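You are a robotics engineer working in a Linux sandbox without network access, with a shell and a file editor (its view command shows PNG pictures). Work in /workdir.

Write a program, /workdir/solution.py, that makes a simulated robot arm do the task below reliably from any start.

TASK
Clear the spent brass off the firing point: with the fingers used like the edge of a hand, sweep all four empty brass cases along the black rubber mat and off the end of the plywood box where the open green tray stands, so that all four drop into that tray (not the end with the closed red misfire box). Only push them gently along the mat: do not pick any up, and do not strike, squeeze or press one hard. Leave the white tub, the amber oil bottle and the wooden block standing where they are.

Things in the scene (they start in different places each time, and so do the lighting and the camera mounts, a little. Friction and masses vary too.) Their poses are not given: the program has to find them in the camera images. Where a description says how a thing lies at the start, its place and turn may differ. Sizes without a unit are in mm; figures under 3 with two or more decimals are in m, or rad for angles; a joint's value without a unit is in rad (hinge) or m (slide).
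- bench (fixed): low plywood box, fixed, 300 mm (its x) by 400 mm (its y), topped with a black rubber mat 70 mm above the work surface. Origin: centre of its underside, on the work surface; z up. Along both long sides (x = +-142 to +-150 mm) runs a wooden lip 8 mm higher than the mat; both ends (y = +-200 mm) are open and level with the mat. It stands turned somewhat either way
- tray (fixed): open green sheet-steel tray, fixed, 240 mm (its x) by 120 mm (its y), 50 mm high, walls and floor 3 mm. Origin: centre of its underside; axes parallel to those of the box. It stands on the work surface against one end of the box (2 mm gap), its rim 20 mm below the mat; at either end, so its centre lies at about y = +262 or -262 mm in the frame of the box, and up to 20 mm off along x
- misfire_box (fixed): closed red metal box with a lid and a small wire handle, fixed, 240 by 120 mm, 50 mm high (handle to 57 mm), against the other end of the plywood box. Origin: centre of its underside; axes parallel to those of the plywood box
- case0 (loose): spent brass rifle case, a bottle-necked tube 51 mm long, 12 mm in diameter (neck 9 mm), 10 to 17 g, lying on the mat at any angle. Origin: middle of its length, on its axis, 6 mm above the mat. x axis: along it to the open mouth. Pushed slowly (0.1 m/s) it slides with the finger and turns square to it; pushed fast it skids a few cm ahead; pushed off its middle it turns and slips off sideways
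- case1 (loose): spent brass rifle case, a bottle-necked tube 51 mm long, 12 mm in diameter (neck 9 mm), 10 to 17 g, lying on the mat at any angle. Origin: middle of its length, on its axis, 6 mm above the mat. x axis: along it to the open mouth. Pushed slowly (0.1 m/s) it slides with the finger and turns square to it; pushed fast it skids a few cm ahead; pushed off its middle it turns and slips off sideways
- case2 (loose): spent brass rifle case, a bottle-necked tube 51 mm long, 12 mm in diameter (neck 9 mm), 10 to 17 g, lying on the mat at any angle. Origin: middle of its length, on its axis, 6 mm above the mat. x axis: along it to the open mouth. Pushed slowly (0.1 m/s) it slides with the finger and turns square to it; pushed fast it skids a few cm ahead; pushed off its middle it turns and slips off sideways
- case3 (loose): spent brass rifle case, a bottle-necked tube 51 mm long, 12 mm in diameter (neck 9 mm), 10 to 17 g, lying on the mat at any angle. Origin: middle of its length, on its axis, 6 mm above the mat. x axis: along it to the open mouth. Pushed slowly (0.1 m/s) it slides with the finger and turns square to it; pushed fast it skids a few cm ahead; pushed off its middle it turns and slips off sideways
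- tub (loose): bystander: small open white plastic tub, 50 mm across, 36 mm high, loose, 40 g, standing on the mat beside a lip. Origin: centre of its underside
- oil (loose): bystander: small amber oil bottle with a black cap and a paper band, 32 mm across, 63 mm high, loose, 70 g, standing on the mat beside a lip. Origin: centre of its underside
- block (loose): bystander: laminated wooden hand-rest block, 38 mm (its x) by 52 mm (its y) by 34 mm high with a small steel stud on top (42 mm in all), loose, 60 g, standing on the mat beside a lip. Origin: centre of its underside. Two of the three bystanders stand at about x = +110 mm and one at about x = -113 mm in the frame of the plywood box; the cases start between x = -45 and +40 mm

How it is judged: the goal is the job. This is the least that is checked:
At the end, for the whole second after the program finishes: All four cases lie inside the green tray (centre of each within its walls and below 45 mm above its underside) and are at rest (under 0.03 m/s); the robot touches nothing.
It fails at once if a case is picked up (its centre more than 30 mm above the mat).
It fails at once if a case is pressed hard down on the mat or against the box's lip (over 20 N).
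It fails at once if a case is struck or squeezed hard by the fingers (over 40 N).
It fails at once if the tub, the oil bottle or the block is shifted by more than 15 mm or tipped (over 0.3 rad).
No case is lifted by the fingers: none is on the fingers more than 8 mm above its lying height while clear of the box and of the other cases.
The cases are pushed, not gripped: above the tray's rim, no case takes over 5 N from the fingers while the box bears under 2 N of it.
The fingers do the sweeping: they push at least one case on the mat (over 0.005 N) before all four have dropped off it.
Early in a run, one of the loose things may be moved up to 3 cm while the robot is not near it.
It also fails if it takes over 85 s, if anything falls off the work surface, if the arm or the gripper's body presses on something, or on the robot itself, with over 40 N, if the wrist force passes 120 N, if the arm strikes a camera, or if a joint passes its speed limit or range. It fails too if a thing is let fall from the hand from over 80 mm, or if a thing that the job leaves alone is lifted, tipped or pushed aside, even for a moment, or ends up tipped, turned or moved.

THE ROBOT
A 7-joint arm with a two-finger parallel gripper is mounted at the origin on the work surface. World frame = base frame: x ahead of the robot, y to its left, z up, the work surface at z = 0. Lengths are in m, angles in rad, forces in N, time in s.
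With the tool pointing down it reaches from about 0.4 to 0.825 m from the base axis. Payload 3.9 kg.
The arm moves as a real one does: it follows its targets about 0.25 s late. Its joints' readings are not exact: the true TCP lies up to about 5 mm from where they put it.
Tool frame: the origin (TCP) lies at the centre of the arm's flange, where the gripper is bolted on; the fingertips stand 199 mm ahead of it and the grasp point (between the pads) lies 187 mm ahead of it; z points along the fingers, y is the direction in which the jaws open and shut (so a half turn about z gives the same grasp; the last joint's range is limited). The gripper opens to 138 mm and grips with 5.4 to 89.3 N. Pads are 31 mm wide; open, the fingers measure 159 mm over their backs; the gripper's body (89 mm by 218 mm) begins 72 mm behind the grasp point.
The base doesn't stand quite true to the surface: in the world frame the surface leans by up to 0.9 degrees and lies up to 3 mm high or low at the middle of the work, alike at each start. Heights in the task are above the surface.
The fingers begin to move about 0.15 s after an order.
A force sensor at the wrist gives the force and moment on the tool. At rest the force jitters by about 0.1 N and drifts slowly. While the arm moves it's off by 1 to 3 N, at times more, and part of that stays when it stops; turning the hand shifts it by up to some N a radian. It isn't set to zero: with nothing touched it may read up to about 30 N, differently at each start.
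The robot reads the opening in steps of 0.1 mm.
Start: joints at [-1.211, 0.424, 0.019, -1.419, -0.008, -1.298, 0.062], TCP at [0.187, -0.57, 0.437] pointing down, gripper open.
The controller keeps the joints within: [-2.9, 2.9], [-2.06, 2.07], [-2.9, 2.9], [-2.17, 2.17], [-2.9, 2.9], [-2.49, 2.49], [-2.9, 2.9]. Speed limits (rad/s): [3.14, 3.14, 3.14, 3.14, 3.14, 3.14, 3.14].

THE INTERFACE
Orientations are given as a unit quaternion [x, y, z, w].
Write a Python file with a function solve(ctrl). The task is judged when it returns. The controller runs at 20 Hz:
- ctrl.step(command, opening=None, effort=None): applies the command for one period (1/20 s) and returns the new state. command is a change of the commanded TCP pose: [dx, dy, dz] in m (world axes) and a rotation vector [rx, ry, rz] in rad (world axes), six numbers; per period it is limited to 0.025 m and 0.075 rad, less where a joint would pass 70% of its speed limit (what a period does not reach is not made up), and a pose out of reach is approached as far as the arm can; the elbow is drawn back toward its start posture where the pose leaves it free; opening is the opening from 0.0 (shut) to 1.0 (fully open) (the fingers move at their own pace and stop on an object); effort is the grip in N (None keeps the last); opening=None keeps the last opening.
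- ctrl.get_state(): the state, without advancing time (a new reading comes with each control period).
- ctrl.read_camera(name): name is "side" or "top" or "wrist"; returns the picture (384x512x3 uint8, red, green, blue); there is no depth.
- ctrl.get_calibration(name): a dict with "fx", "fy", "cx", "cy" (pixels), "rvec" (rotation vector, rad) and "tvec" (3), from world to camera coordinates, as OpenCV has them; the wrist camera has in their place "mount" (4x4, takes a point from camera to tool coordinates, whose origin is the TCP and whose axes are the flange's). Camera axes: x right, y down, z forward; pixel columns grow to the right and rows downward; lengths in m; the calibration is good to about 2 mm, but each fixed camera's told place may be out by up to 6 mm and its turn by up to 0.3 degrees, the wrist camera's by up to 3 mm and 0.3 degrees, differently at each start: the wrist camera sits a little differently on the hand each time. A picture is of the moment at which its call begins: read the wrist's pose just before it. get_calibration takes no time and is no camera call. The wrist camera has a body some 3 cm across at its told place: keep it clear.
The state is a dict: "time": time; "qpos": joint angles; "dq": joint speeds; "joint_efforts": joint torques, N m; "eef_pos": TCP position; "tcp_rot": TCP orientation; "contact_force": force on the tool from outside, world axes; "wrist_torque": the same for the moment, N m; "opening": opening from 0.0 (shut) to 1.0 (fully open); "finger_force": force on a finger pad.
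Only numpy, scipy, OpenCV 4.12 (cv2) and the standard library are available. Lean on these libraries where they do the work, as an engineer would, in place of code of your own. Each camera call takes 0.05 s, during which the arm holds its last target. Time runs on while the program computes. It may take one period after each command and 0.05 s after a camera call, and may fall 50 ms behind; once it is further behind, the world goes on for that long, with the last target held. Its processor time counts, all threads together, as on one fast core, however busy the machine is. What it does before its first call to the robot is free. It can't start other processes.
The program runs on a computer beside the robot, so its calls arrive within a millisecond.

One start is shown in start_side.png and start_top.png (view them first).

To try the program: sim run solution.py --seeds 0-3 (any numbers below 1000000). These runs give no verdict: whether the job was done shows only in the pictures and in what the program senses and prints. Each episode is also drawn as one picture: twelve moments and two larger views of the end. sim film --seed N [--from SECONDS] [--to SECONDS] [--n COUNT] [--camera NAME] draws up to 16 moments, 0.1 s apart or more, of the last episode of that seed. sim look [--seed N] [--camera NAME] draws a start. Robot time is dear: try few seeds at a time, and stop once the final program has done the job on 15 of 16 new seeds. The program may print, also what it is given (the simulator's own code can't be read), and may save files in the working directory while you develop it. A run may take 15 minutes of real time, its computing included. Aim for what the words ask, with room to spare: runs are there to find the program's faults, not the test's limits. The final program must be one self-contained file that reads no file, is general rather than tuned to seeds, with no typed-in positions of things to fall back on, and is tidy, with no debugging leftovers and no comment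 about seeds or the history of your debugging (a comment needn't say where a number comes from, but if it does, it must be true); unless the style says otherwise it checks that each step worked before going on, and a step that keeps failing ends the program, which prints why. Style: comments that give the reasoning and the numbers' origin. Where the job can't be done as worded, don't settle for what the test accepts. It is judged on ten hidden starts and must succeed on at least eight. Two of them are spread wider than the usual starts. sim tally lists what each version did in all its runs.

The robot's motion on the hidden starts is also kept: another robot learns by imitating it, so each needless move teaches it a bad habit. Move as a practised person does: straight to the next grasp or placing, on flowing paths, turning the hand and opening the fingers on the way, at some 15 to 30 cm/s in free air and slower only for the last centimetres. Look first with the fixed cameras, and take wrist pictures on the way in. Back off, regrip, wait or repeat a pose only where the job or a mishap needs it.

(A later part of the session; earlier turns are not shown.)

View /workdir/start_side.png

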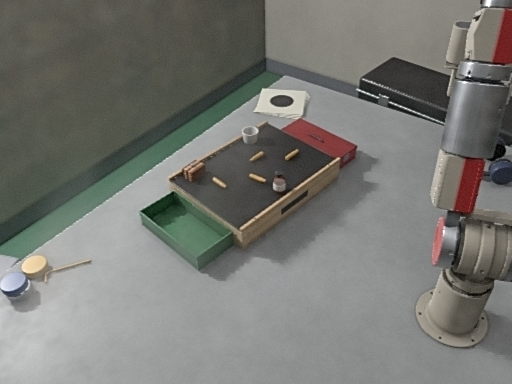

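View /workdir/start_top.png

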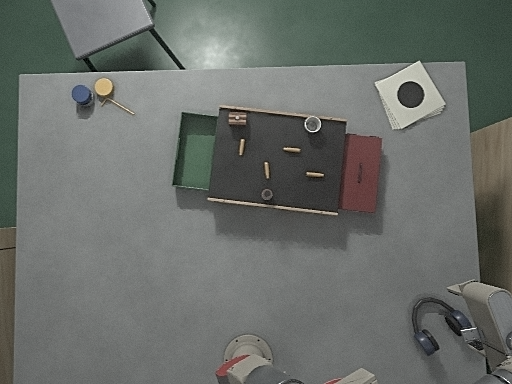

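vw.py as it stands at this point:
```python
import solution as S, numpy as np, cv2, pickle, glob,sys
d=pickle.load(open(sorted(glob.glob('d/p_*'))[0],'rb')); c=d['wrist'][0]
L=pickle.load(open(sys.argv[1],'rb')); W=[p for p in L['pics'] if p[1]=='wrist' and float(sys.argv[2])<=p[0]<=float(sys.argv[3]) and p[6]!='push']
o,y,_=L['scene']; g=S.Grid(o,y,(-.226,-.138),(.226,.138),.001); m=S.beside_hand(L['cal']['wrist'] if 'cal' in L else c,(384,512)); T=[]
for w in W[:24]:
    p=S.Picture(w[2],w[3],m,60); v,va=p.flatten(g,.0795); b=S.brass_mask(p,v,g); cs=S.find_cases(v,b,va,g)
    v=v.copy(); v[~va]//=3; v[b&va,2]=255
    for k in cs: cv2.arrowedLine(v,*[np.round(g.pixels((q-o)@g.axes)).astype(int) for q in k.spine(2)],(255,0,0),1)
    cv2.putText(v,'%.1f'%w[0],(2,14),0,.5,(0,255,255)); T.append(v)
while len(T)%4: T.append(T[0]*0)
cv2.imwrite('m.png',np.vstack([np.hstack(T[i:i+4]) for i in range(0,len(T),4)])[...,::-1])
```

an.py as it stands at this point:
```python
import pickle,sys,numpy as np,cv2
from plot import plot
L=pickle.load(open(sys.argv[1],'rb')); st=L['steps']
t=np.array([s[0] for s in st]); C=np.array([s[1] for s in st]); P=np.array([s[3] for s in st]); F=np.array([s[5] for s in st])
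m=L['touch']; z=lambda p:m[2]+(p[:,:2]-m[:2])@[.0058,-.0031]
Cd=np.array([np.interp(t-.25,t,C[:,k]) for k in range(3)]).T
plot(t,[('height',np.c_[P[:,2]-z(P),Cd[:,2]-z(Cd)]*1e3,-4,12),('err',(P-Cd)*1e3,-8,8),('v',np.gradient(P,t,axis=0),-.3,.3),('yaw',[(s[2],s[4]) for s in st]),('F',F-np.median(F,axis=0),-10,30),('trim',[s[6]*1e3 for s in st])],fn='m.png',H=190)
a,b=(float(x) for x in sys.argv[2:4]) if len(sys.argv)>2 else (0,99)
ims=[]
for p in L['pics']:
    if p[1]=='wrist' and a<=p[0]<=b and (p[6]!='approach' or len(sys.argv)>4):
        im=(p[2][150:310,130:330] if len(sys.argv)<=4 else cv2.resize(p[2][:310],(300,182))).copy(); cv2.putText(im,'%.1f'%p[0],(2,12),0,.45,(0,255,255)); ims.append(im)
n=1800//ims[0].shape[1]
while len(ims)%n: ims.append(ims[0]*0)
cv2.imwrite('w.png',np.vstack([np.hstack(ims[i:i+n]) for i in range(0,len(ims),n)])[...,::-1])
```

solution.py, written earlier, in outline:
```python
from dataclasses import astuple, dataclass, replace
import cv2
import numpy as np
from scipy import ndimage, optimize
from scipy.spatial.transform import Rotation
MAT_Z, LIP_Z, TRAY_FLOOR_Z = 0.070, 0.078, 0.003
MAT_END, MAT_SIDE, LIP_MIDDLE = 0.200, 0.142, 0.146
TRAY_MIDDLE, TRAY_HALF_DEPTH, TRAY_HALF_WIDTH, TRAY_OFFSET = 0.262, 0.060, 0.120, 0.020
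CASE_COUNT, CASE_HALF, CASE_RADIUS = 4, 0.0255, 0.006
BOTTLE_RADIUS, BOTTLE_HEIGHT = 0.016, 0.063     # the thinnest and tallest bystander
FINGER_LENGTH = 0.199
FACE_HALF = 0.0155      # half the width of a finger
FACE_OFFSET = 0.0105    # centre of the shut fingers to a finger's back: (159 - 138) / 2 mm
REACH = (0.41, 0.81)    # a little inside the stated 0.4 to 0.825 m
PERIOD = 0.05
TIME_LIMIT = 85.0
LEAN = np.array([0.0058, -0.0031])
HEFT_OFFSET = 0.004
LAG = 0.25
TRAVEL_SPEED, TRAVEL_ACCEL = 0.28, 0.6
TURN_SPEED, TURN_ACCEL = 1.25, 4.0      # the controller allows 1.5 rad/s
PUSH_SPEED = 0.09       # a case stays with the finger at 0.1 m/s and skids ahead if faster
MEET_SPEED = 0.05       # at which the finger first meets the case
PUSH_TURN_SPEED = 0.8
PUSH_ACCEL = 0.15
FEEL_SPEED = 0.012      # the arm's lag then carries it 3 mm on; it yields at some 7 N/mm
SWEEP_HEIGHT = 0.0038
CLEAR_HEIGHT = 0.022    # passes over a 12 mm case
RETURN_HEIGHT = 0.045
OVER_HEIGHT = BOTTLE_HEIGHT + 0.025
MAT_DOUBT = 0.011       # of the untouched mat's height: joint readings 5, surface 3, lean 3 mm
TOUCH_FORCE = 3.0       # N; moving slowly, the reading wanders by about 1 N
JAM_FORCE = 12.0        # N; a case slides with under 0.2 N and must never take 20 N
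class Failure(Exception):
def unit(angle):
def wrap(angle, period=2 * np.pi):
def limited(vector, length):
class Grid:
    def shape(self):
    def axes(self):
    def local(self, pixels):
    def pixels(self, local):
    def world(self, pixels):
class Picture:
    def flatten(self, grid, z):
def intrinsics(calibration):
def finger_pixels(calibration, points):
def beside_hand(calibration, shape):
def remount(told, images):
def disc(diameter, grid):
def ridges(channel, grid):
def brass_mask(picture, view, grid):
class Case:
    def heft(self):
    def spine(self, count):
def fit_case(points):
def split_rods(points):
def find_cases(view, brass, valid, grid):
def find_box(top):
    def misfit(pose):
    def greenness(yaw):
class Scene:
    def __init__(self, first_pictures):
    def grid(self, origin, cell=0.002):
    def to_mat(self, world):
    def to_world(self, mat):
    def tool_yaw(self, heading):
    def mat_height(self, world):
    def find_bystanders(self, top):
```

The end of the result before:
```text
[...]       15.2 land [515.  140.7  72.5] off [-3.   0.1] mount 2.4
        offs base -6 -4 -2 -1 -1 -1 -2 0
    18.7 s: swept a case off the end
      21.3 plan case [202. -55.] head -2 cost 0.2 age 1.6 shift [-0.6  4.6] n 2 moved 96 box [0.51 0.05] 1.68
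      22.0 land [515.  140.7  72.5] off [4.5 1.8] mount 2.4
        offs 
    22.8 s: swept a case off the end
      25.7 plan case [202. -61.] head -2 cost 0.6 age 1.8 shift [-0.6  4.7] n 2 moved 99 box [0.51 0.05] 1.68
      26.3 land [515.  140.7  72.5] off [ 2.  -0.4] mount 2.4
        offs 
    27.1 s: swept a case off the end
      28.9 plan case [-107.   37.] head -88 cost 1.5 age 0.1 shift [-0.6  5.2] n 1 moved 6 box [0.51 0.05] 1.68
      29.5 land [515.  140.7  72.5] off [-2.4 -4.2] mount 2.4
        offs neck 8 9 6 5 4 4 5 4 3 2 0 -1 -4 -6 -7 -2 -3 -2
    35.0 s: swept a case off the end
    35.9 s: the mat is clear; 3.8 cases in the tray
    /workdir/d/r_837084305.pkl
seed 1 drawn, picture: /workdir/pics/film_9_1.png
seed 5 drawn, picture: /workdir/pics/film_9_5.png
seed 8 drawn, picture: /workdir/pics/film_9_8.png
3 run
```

```bash
cd /workdir; python3 vw.py d/r_837084305.pkl 18.5 27; mv m.png m1.png; python3 an.py d/r_791688723.pkl; mv w.png w0.png; python3 an.py d/r_792052782.pkl
```

View /workdir/w0.png

View /workdir/w.png

View /workdir/m.png

View /workdir/m1.png

View /workdir/pics/film_9_5.png

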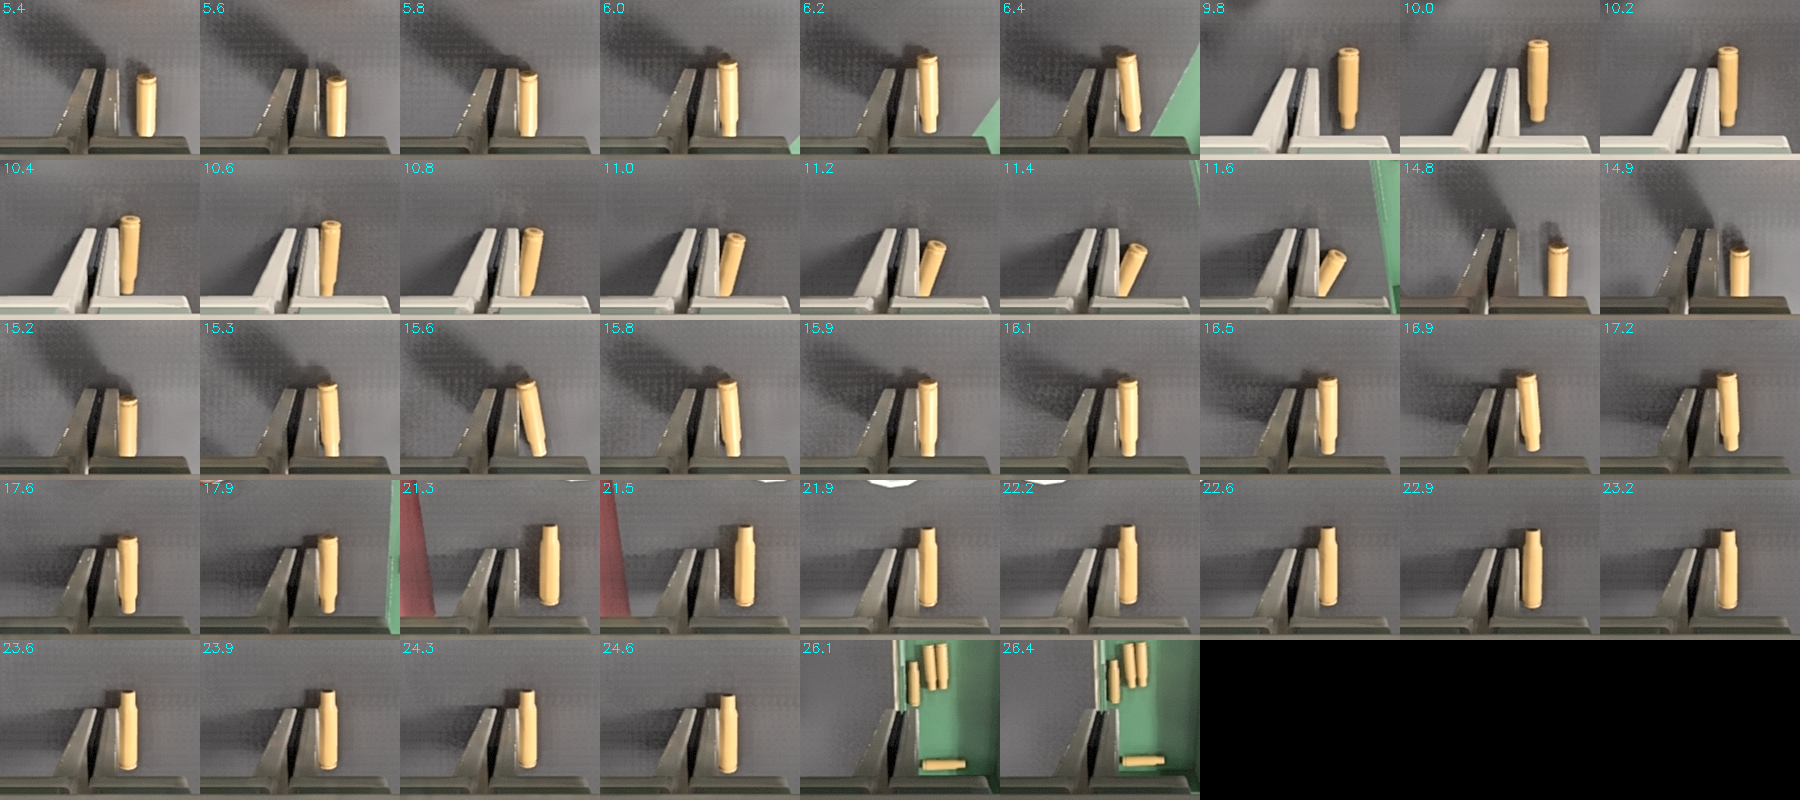

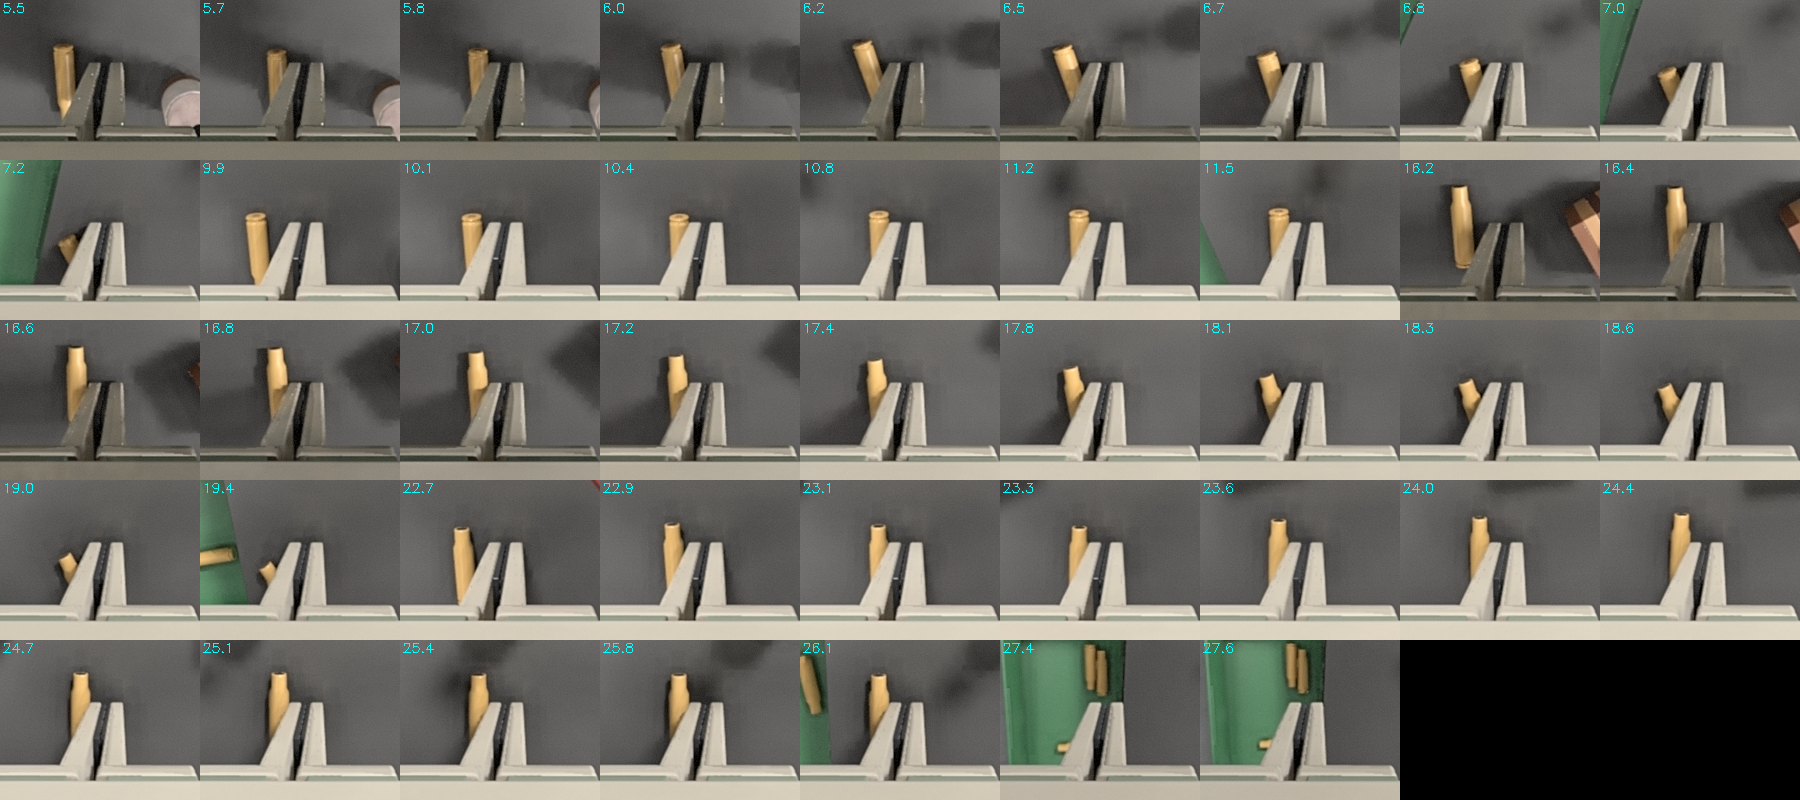

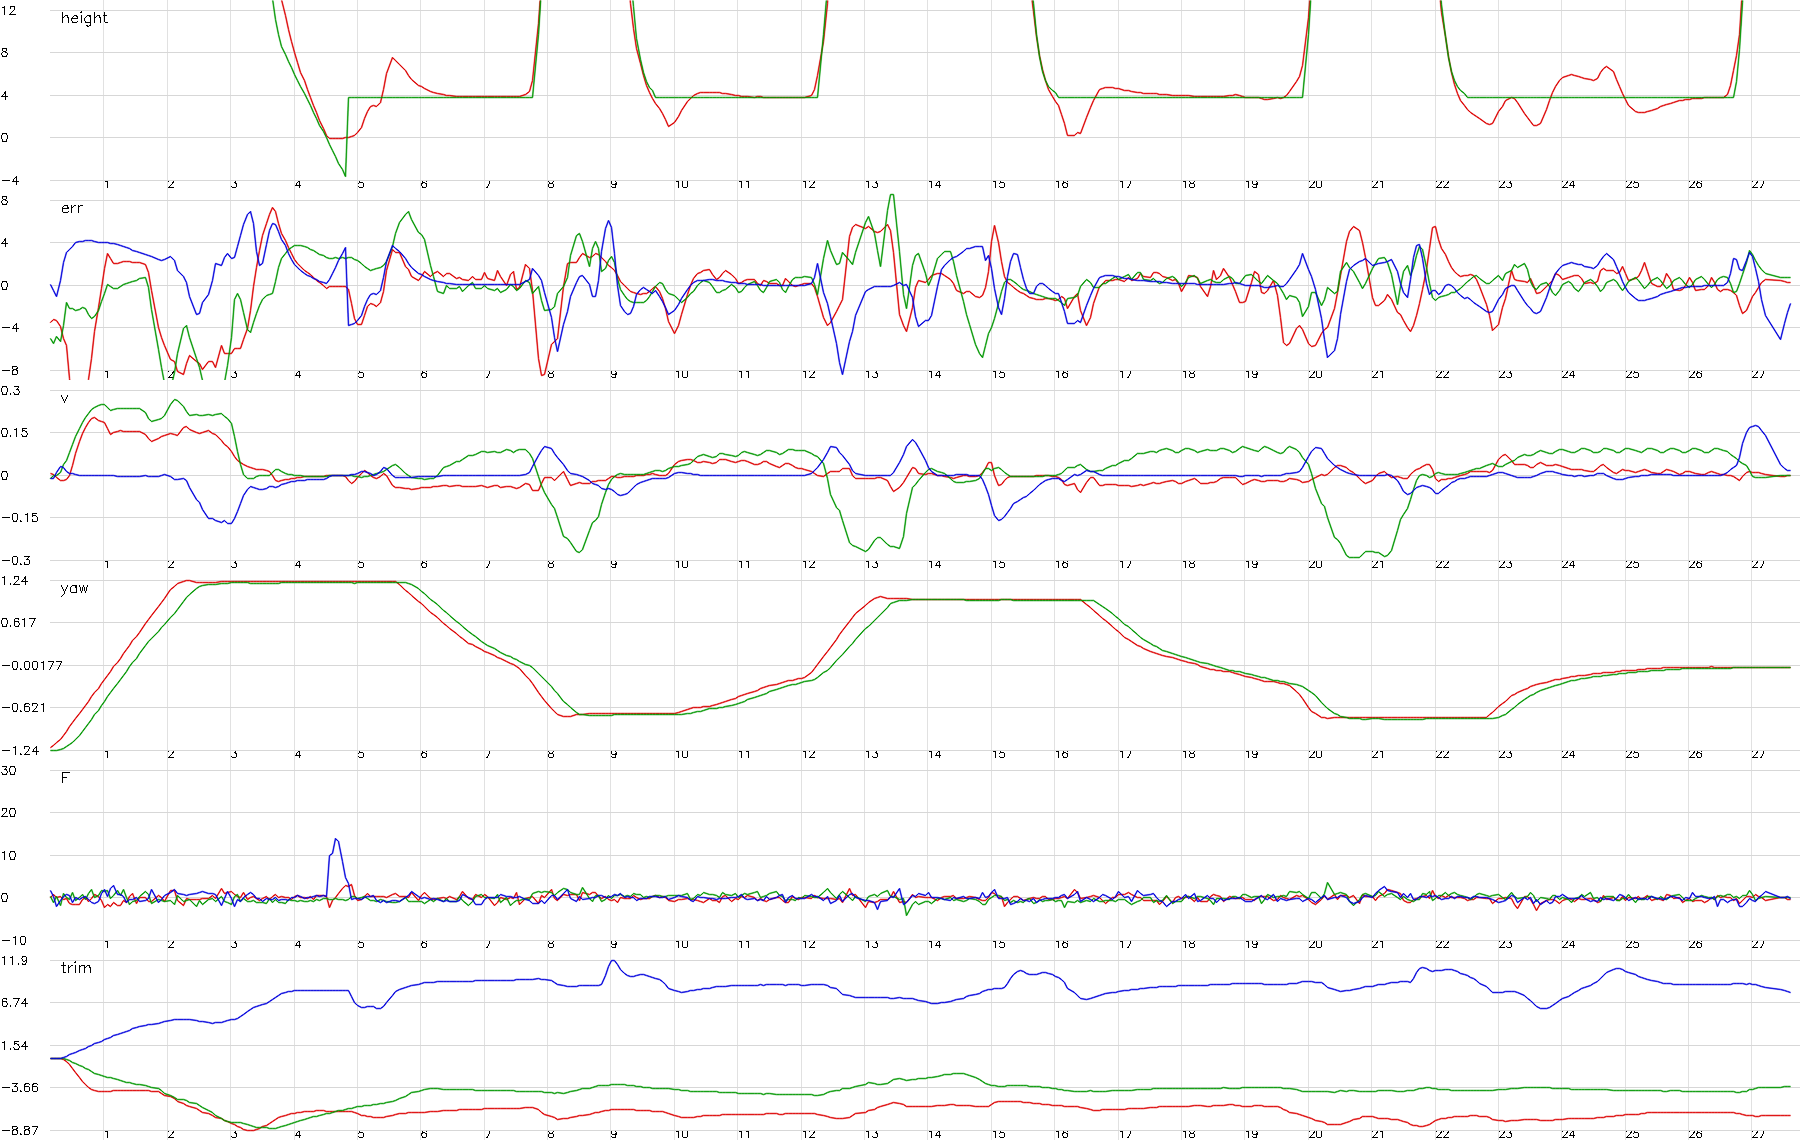

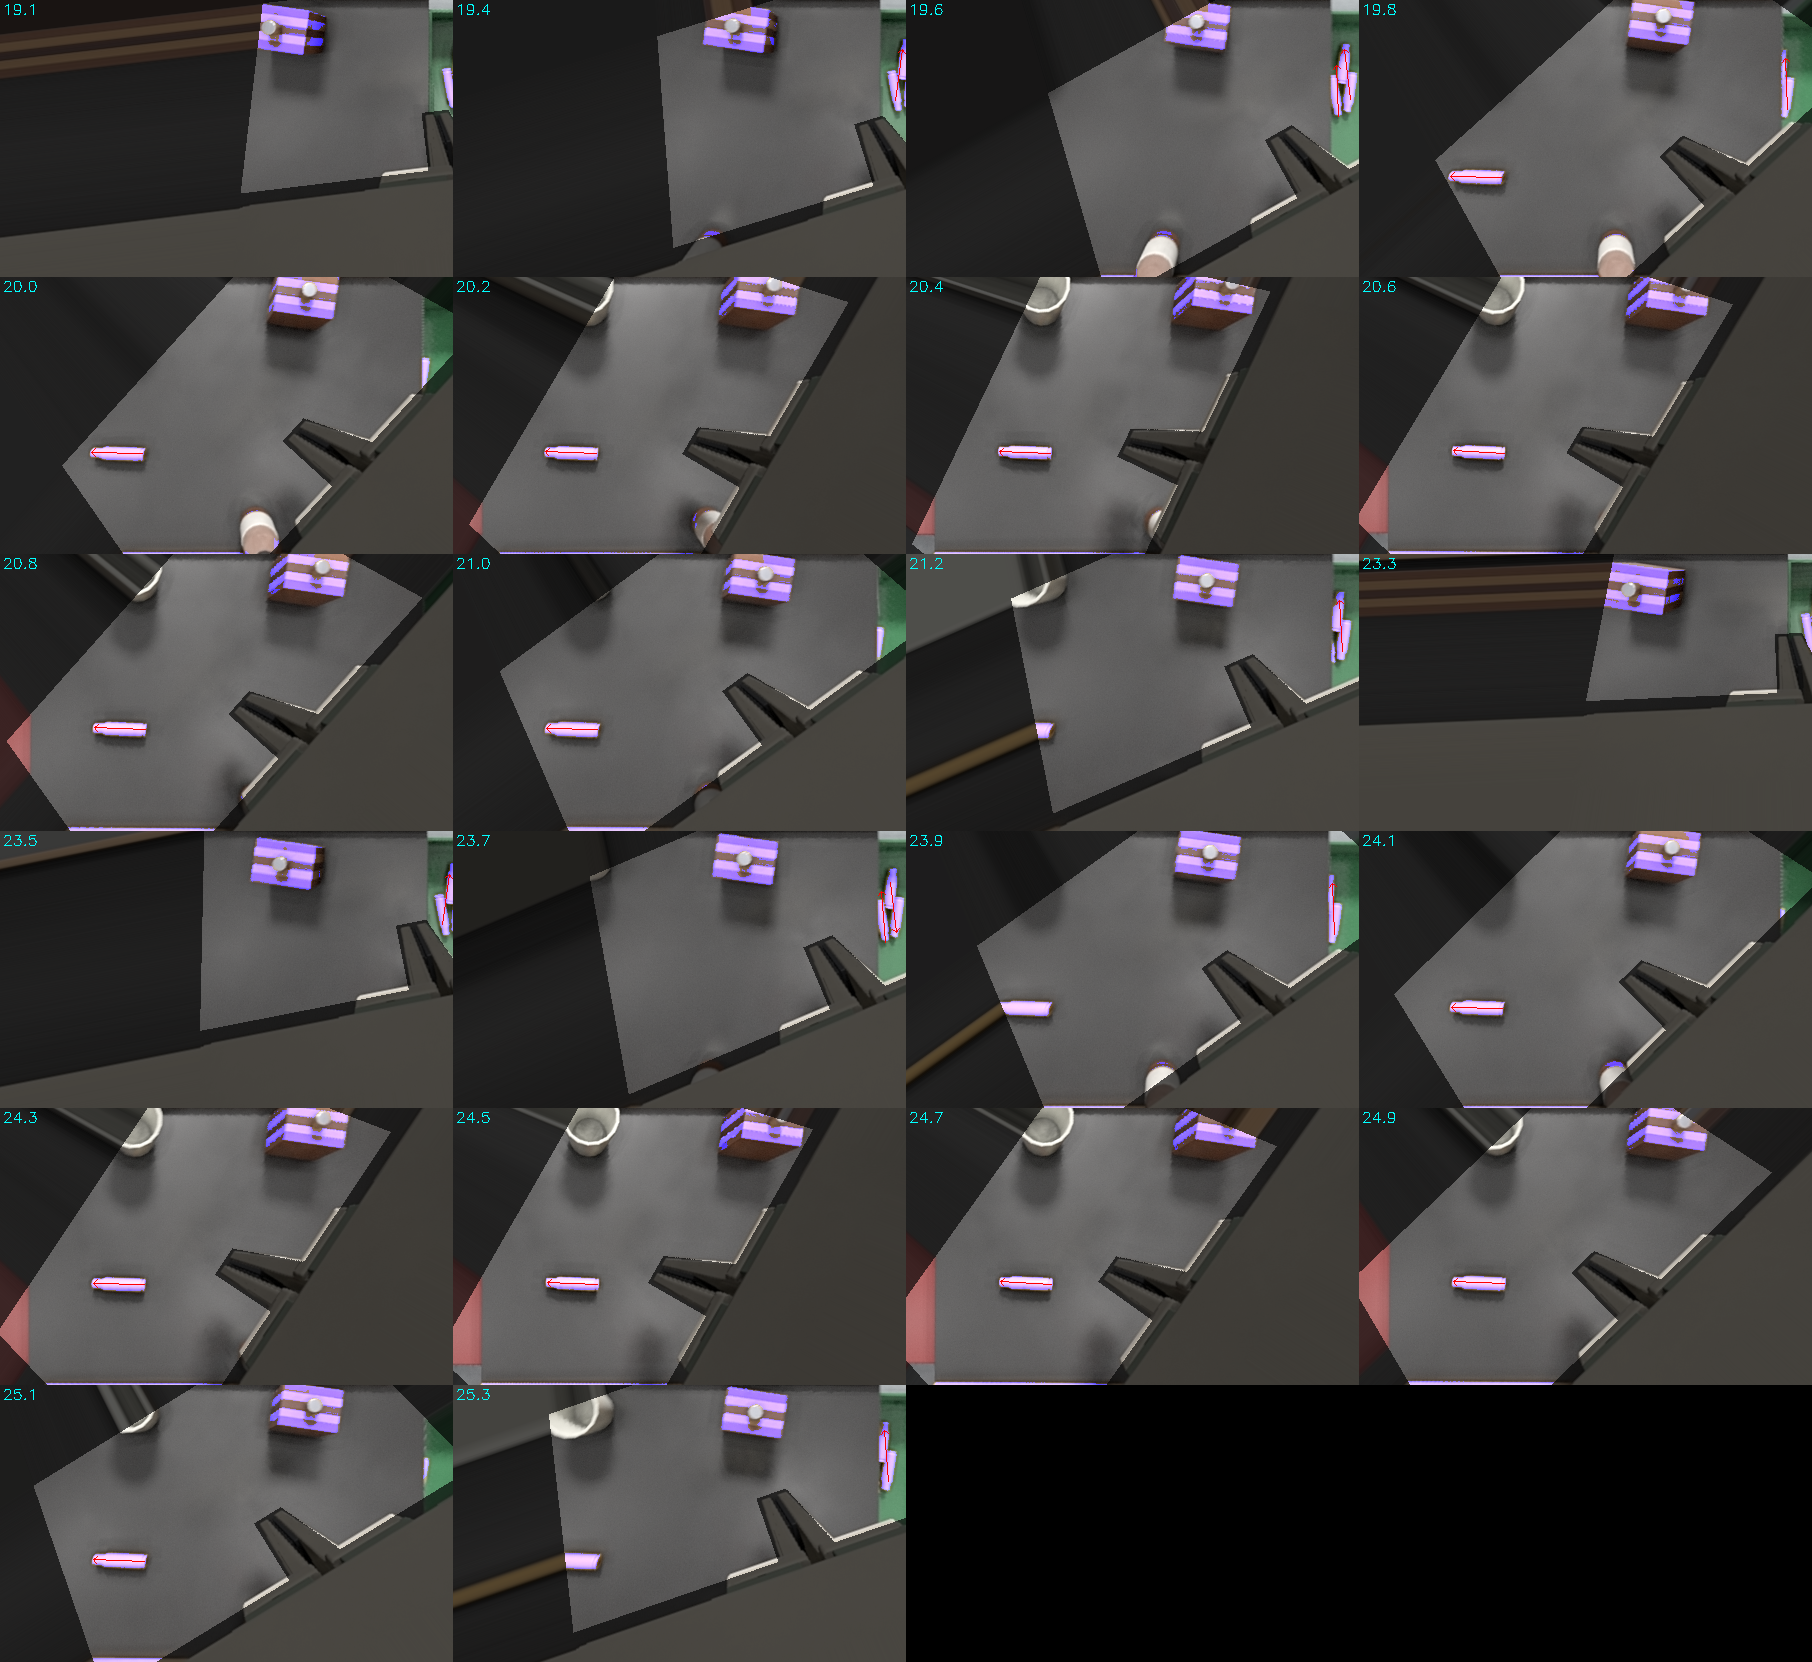

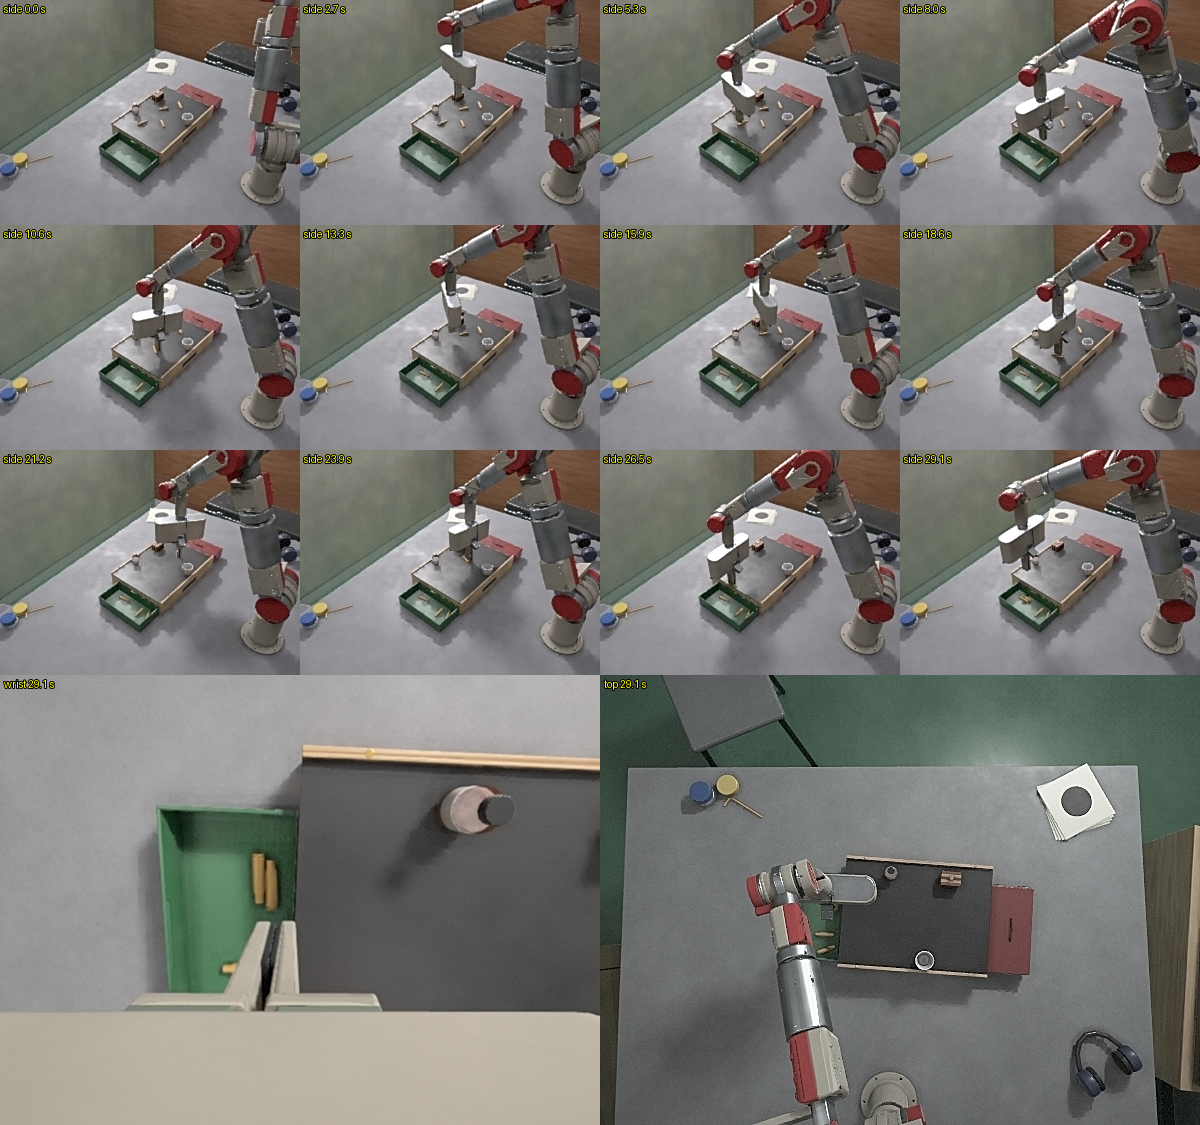

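```bash
cd /workdir; cat > ext.py <<'E'
import solution as S, numpy as np, cv2, pickle, glob,sys,time
from scipy import optimize
from solution import unit
d=pickle.load(open(sorted(glob.glob('d/p_*'))[0],'rb')); c0=d['wrist'][0]
def sdf(pose,pts):
    o=pts-pose[:2]; s=o@unit(pose[2]); t=o@unit(pose[2]+np.pi/2)
    return np.maximum(np.abs(t)-np.interp(s,(.012,.016),(.006,.0045)),np.abs(s)-.0255)
out=[];T=[]
for f in sys.argv[1:]:
    L=pickle.load(open(f,'rb')); cal=L['cal']['wrist']; m=S.beside_hand(cal,(384,512)); o,y,_=L['scene']; tc=L['touch']
    for name,t0,t1,_ in L['ev']:
        if name!='push': continue
        obs=[];prev=None
        for w in L['pics']:
            if w[1]!='wrist' or not t0<=w[0]<t1: continue
            head=y+w[5]-S.wrap(y+np.pi/2,np.pi)
            g=S.Grid(w[4][:2],head,(-.02,-.05),(.06,.05),.0007); p=S.Picture(w[2],w[3],m,60)
            v,va=p.flatten(g,tc[2]+(w[4][:2]-tc[:2])@S.LEAN+.006); b=(S.brass_mask(p,v,g)&va).astype(np.uint8)
            cs=cv2.findContours(b,cv2.RETR_EXTERNAL,cv2.CHAIN_APPROX_NONE)[0]
            if not cs: continue
            k=min([k for k in cs if len(k)>15],key=lambda k:np.linalg.norm(g.local(k[:,0])-(.017,0),axis=1).min())[:,0]; inner=cv2.erode(va.astype(np.uint8),np.ones((5,5)))
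            k=k[inner[k[:,1],k[:,0]]>0]; pts=g.local(k)
            if len(pts)<15: continue
            gs=[prev] if prev is not None else [np.array([pts[:,0].mean(),yy,s*np.pi/2]) for s in(1,-1) for yy in (-.01,.01)]
            r=min((optimize.least_squares(lambda q:sdf(q,pts)+.0003,q,x_scale=(.001,.001,.05),loss='soft_l1',f_scale=.0005) for q in gs),key=lambda r:r.cost); prev=r.x
            obs.append((w[0],*(g.origin+g.axes@prev[:2]),prev[2]+head,*prev,head,*w[4][:2]))
            v=v.copy(); v[~va]//=2
            ol=np.array([(-.0255,.006),(.012,.006),(.016,.0045),(.0255,.0045)]); ol=np.vstack([ol,ol[::-1]*(1,-1)])
            cv2.polylines(v,[np.round(g.pixels(S.carry(ol,prev[:2],prev[2]))).astype(np.int32)],True,(255,0,0))
            cv2.polylines(v,[np.round(g.pixels(S.FINGER_OUTLINE[[0,2,7,5]])).astype(np.int32)],True,(0,255,255))
            cv2.putText(v,'%.1f %.0f'%(w[0],np.degrees(S.wrap(prev[2]-np.pi/2,np.pi))),(2,12),0,.4,(0,255,255)); T.append(v)
        hand=np.array([(s[0],*s[3][:2],y+s[4]-S.wrap(y+np.pi/2,np.pi),s[3][2]-tc[2]) for s in L['steps'] if t0<=s[0]<=t1+.3])
        if len(obs)>2: out.append((np.array(obs),hand))
pickle.dump(out,open('d/strokes.pkl','wb'))
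while len(T)%16: T.append(T[0]*0)
cv2.imwrite('m.png',np.vstack([np.hstack(T[i:i+16]) for i in range(0,min(len(T),160),16)])[...,::-1])
E
python3 ext.py d/r_791688723.pkl d/r_792052782.pkl d/r_837084305.pkl
cat > phys.py <<'E'
import math, numpy as np
def push(state,h0,h1,P):
    """quasi-static PBD. state: geometric centre x,y,yaw. h: x,y,heading. P: c,kx,mu,w,heft,lat,face"""
    c,kx,mu,w,heft,lat,face=P; x,y,a=state; x-=heft*math.cos(a); y-=heft*math.sin(a)
    n=max(1,int((math.hypot(h1[0]-h0[0],h1[1]-h0[1])+.02*abs(h1[2]-h0[2]))/.0007)+1)
    dx,dy,dh=[(h1[i]-h0[i])/n for i in range(3)]; s0,s1,s2,s3=-.0255+heft,.012+heft,.016+heft,.0255+heft
    for i in range(1,n+1):
        hx,hy,hh=h0[0]+dx*i,h0[1]+dy*i,h0[2]+dh*i; nx,ny=math.cos(hh),math.sin(hh); ux,uy=math.cos(a),math.sin(a)
        sg=1 if (-uy*nx+ux*ny)>0 else -1; mx,my=-uy*sg,ux*sg; C=[]
        for l in (lat-w,lat+w):
            px,py=hx+face*nx-l*ny-x,hy+face*ny+l*nx-y; s=px*ux+py*uy; t=px*mx+py*my
            if s0<s<s3:
                r=.006 if s<s1 else .0045 if s>s2 else .006-.0015*(s-s1)/.004
                if -r-.001<t<0: C.append((px,py,mx,my,t+r))
        for s,r in ((s0,.006),(s1,.006),(s3,.0045)):
            px,py=s*ux-r*mx,s*uy-r*my; qx,qy=px+x-hx,py+y-hy; pen=face-(qx*nx+qy*ny)
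            if abs(-qx*ny+qy*nx-lat)<w and -.001<pen<.004: C.append((px,py,nx,ny,pen))
        if not C: continue
        R=[]
        for px,py,ex,ey,pen in C:
            vx,vy=dx-dh*(py+y-hy),dy+dh*(px+x-hx)
            J=(ex*ux+ey*uy,-ex*uy+ey*ux,px*ey-py*ex); K=(-ey*ux+ex*uy,ey*uy+ex*ux,px*ex+py*ey)
            R.append([J,K,pen,-vx*ey+vy*ex,0.,0.])
        W=(kx,1,1/c**2); q=[0,0,0]
        for it in range(8):
            for r in R:
                J,K=r[0],r[1]
                l=max(0,r[4]+(r[2]-J[0]*q[0]-J[1]*q[1]-J[2]*q[2])/(J[0]**2*kx+J[1]**2+J[2]**2*W[2])); e=l-r[4]; r[4]=l
                q=[q[k]+W[k]*J[k]*e for k in range(3)]
                f=r[5]+(r[3]-K[0]*q[0]-K[1]*q[1]-K[2]*q[2])/(K[0]**2*kx+K[1]**2+K[2]**2*W[2]); f=max(-mu*l,min(mu*l,f)); e=f-r[5]; r[5]=f
                q=[q[k]+W[k]*K[k]*e for k in range(3)]
        x+=q[0]*ux-q[1]*uy; y+=q[0]*uy+q[1]*ux; a+=q[2]
    return x+heft*math.cos(a),y+heft*math.sin(a),a
E
cat > fit.py <<'E'
import pickle,numpy as np
from phys import push
from scipy import optimize
D=pickle.load(open('d/strokes.pkl','rb'))
def res(z,show=False):
    P=(z[0]*1e-3,z[1],z[2],z[3]*1e-3,z[4]*1e-3,z[5]*1e-3,.0105); r=[]
    for ob,h in D:
        side=np.sign(np.sin(ob[0,7]*0-ob[0,7]))  # +1: tool x on the left
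        P_=P[:5]+(P[5]*side,P[6]); 
        for i in range(0,len(ob)-2,2):
            st=tuple(ob[i,1:4]); H=lambda t:[np.interp(t,h[:,0],h[:,k]) for k in(1,2,3)]
            for j in range(i+1,min(i+5,len(ob))):
                ts=np.linspace(ob[j-1,0],ob[j,0],5)
                for a,b in zip(ts,ts[1:]): st=push(st,H(a),H(b),P_)
                e=np.array(st)-ob[j,1:4]; r+=[(-e[0]*np.sin(ob[j,7])+e[1]*np.cos(ob[j,7]))*1e3,e[2]*20]
    return np.array(r)
for z0 in ([25,.7,.4,15,4,0],[35,.3,.2,13,2,0]):
    r=optimize.least_squares(res,z0,diff_step=None,jac=lambda z:np.array([(res(z+d)-res(z-d))/(2*d.sum()) for d in np.diag([1,.04,.03,.5,.5,.5])]).T,x_scale=[5,.2,.2,2,2,2],bounds=([10,.05,.035,5,-10,-8],[80,2,2,20,12,8]),loss='soft_l1',max_nfev=14)
    print(r.x.round(2),np.sqrt(np.mean(res(np.array(z0,float)).reshape(-1,2)**2,0)),np.sqrt(np.mean(r.fun.reshape(-1,2)**2,0)))
E
time python3 fit.py
```

View /workdir/m.png

```text
[22.3   0.76  0.55 13.58  1.61 -0.94] [4.53567712 6.33647049] [4.28666902 6.06882441]
[48.38  1.86  1.88  6.55  6.64 -1.47] [10.17627491  6.30843018] [4.04691053 5.97327626]

real	1m30.232s
user	1m30.783s
sys	0m0.112s
```

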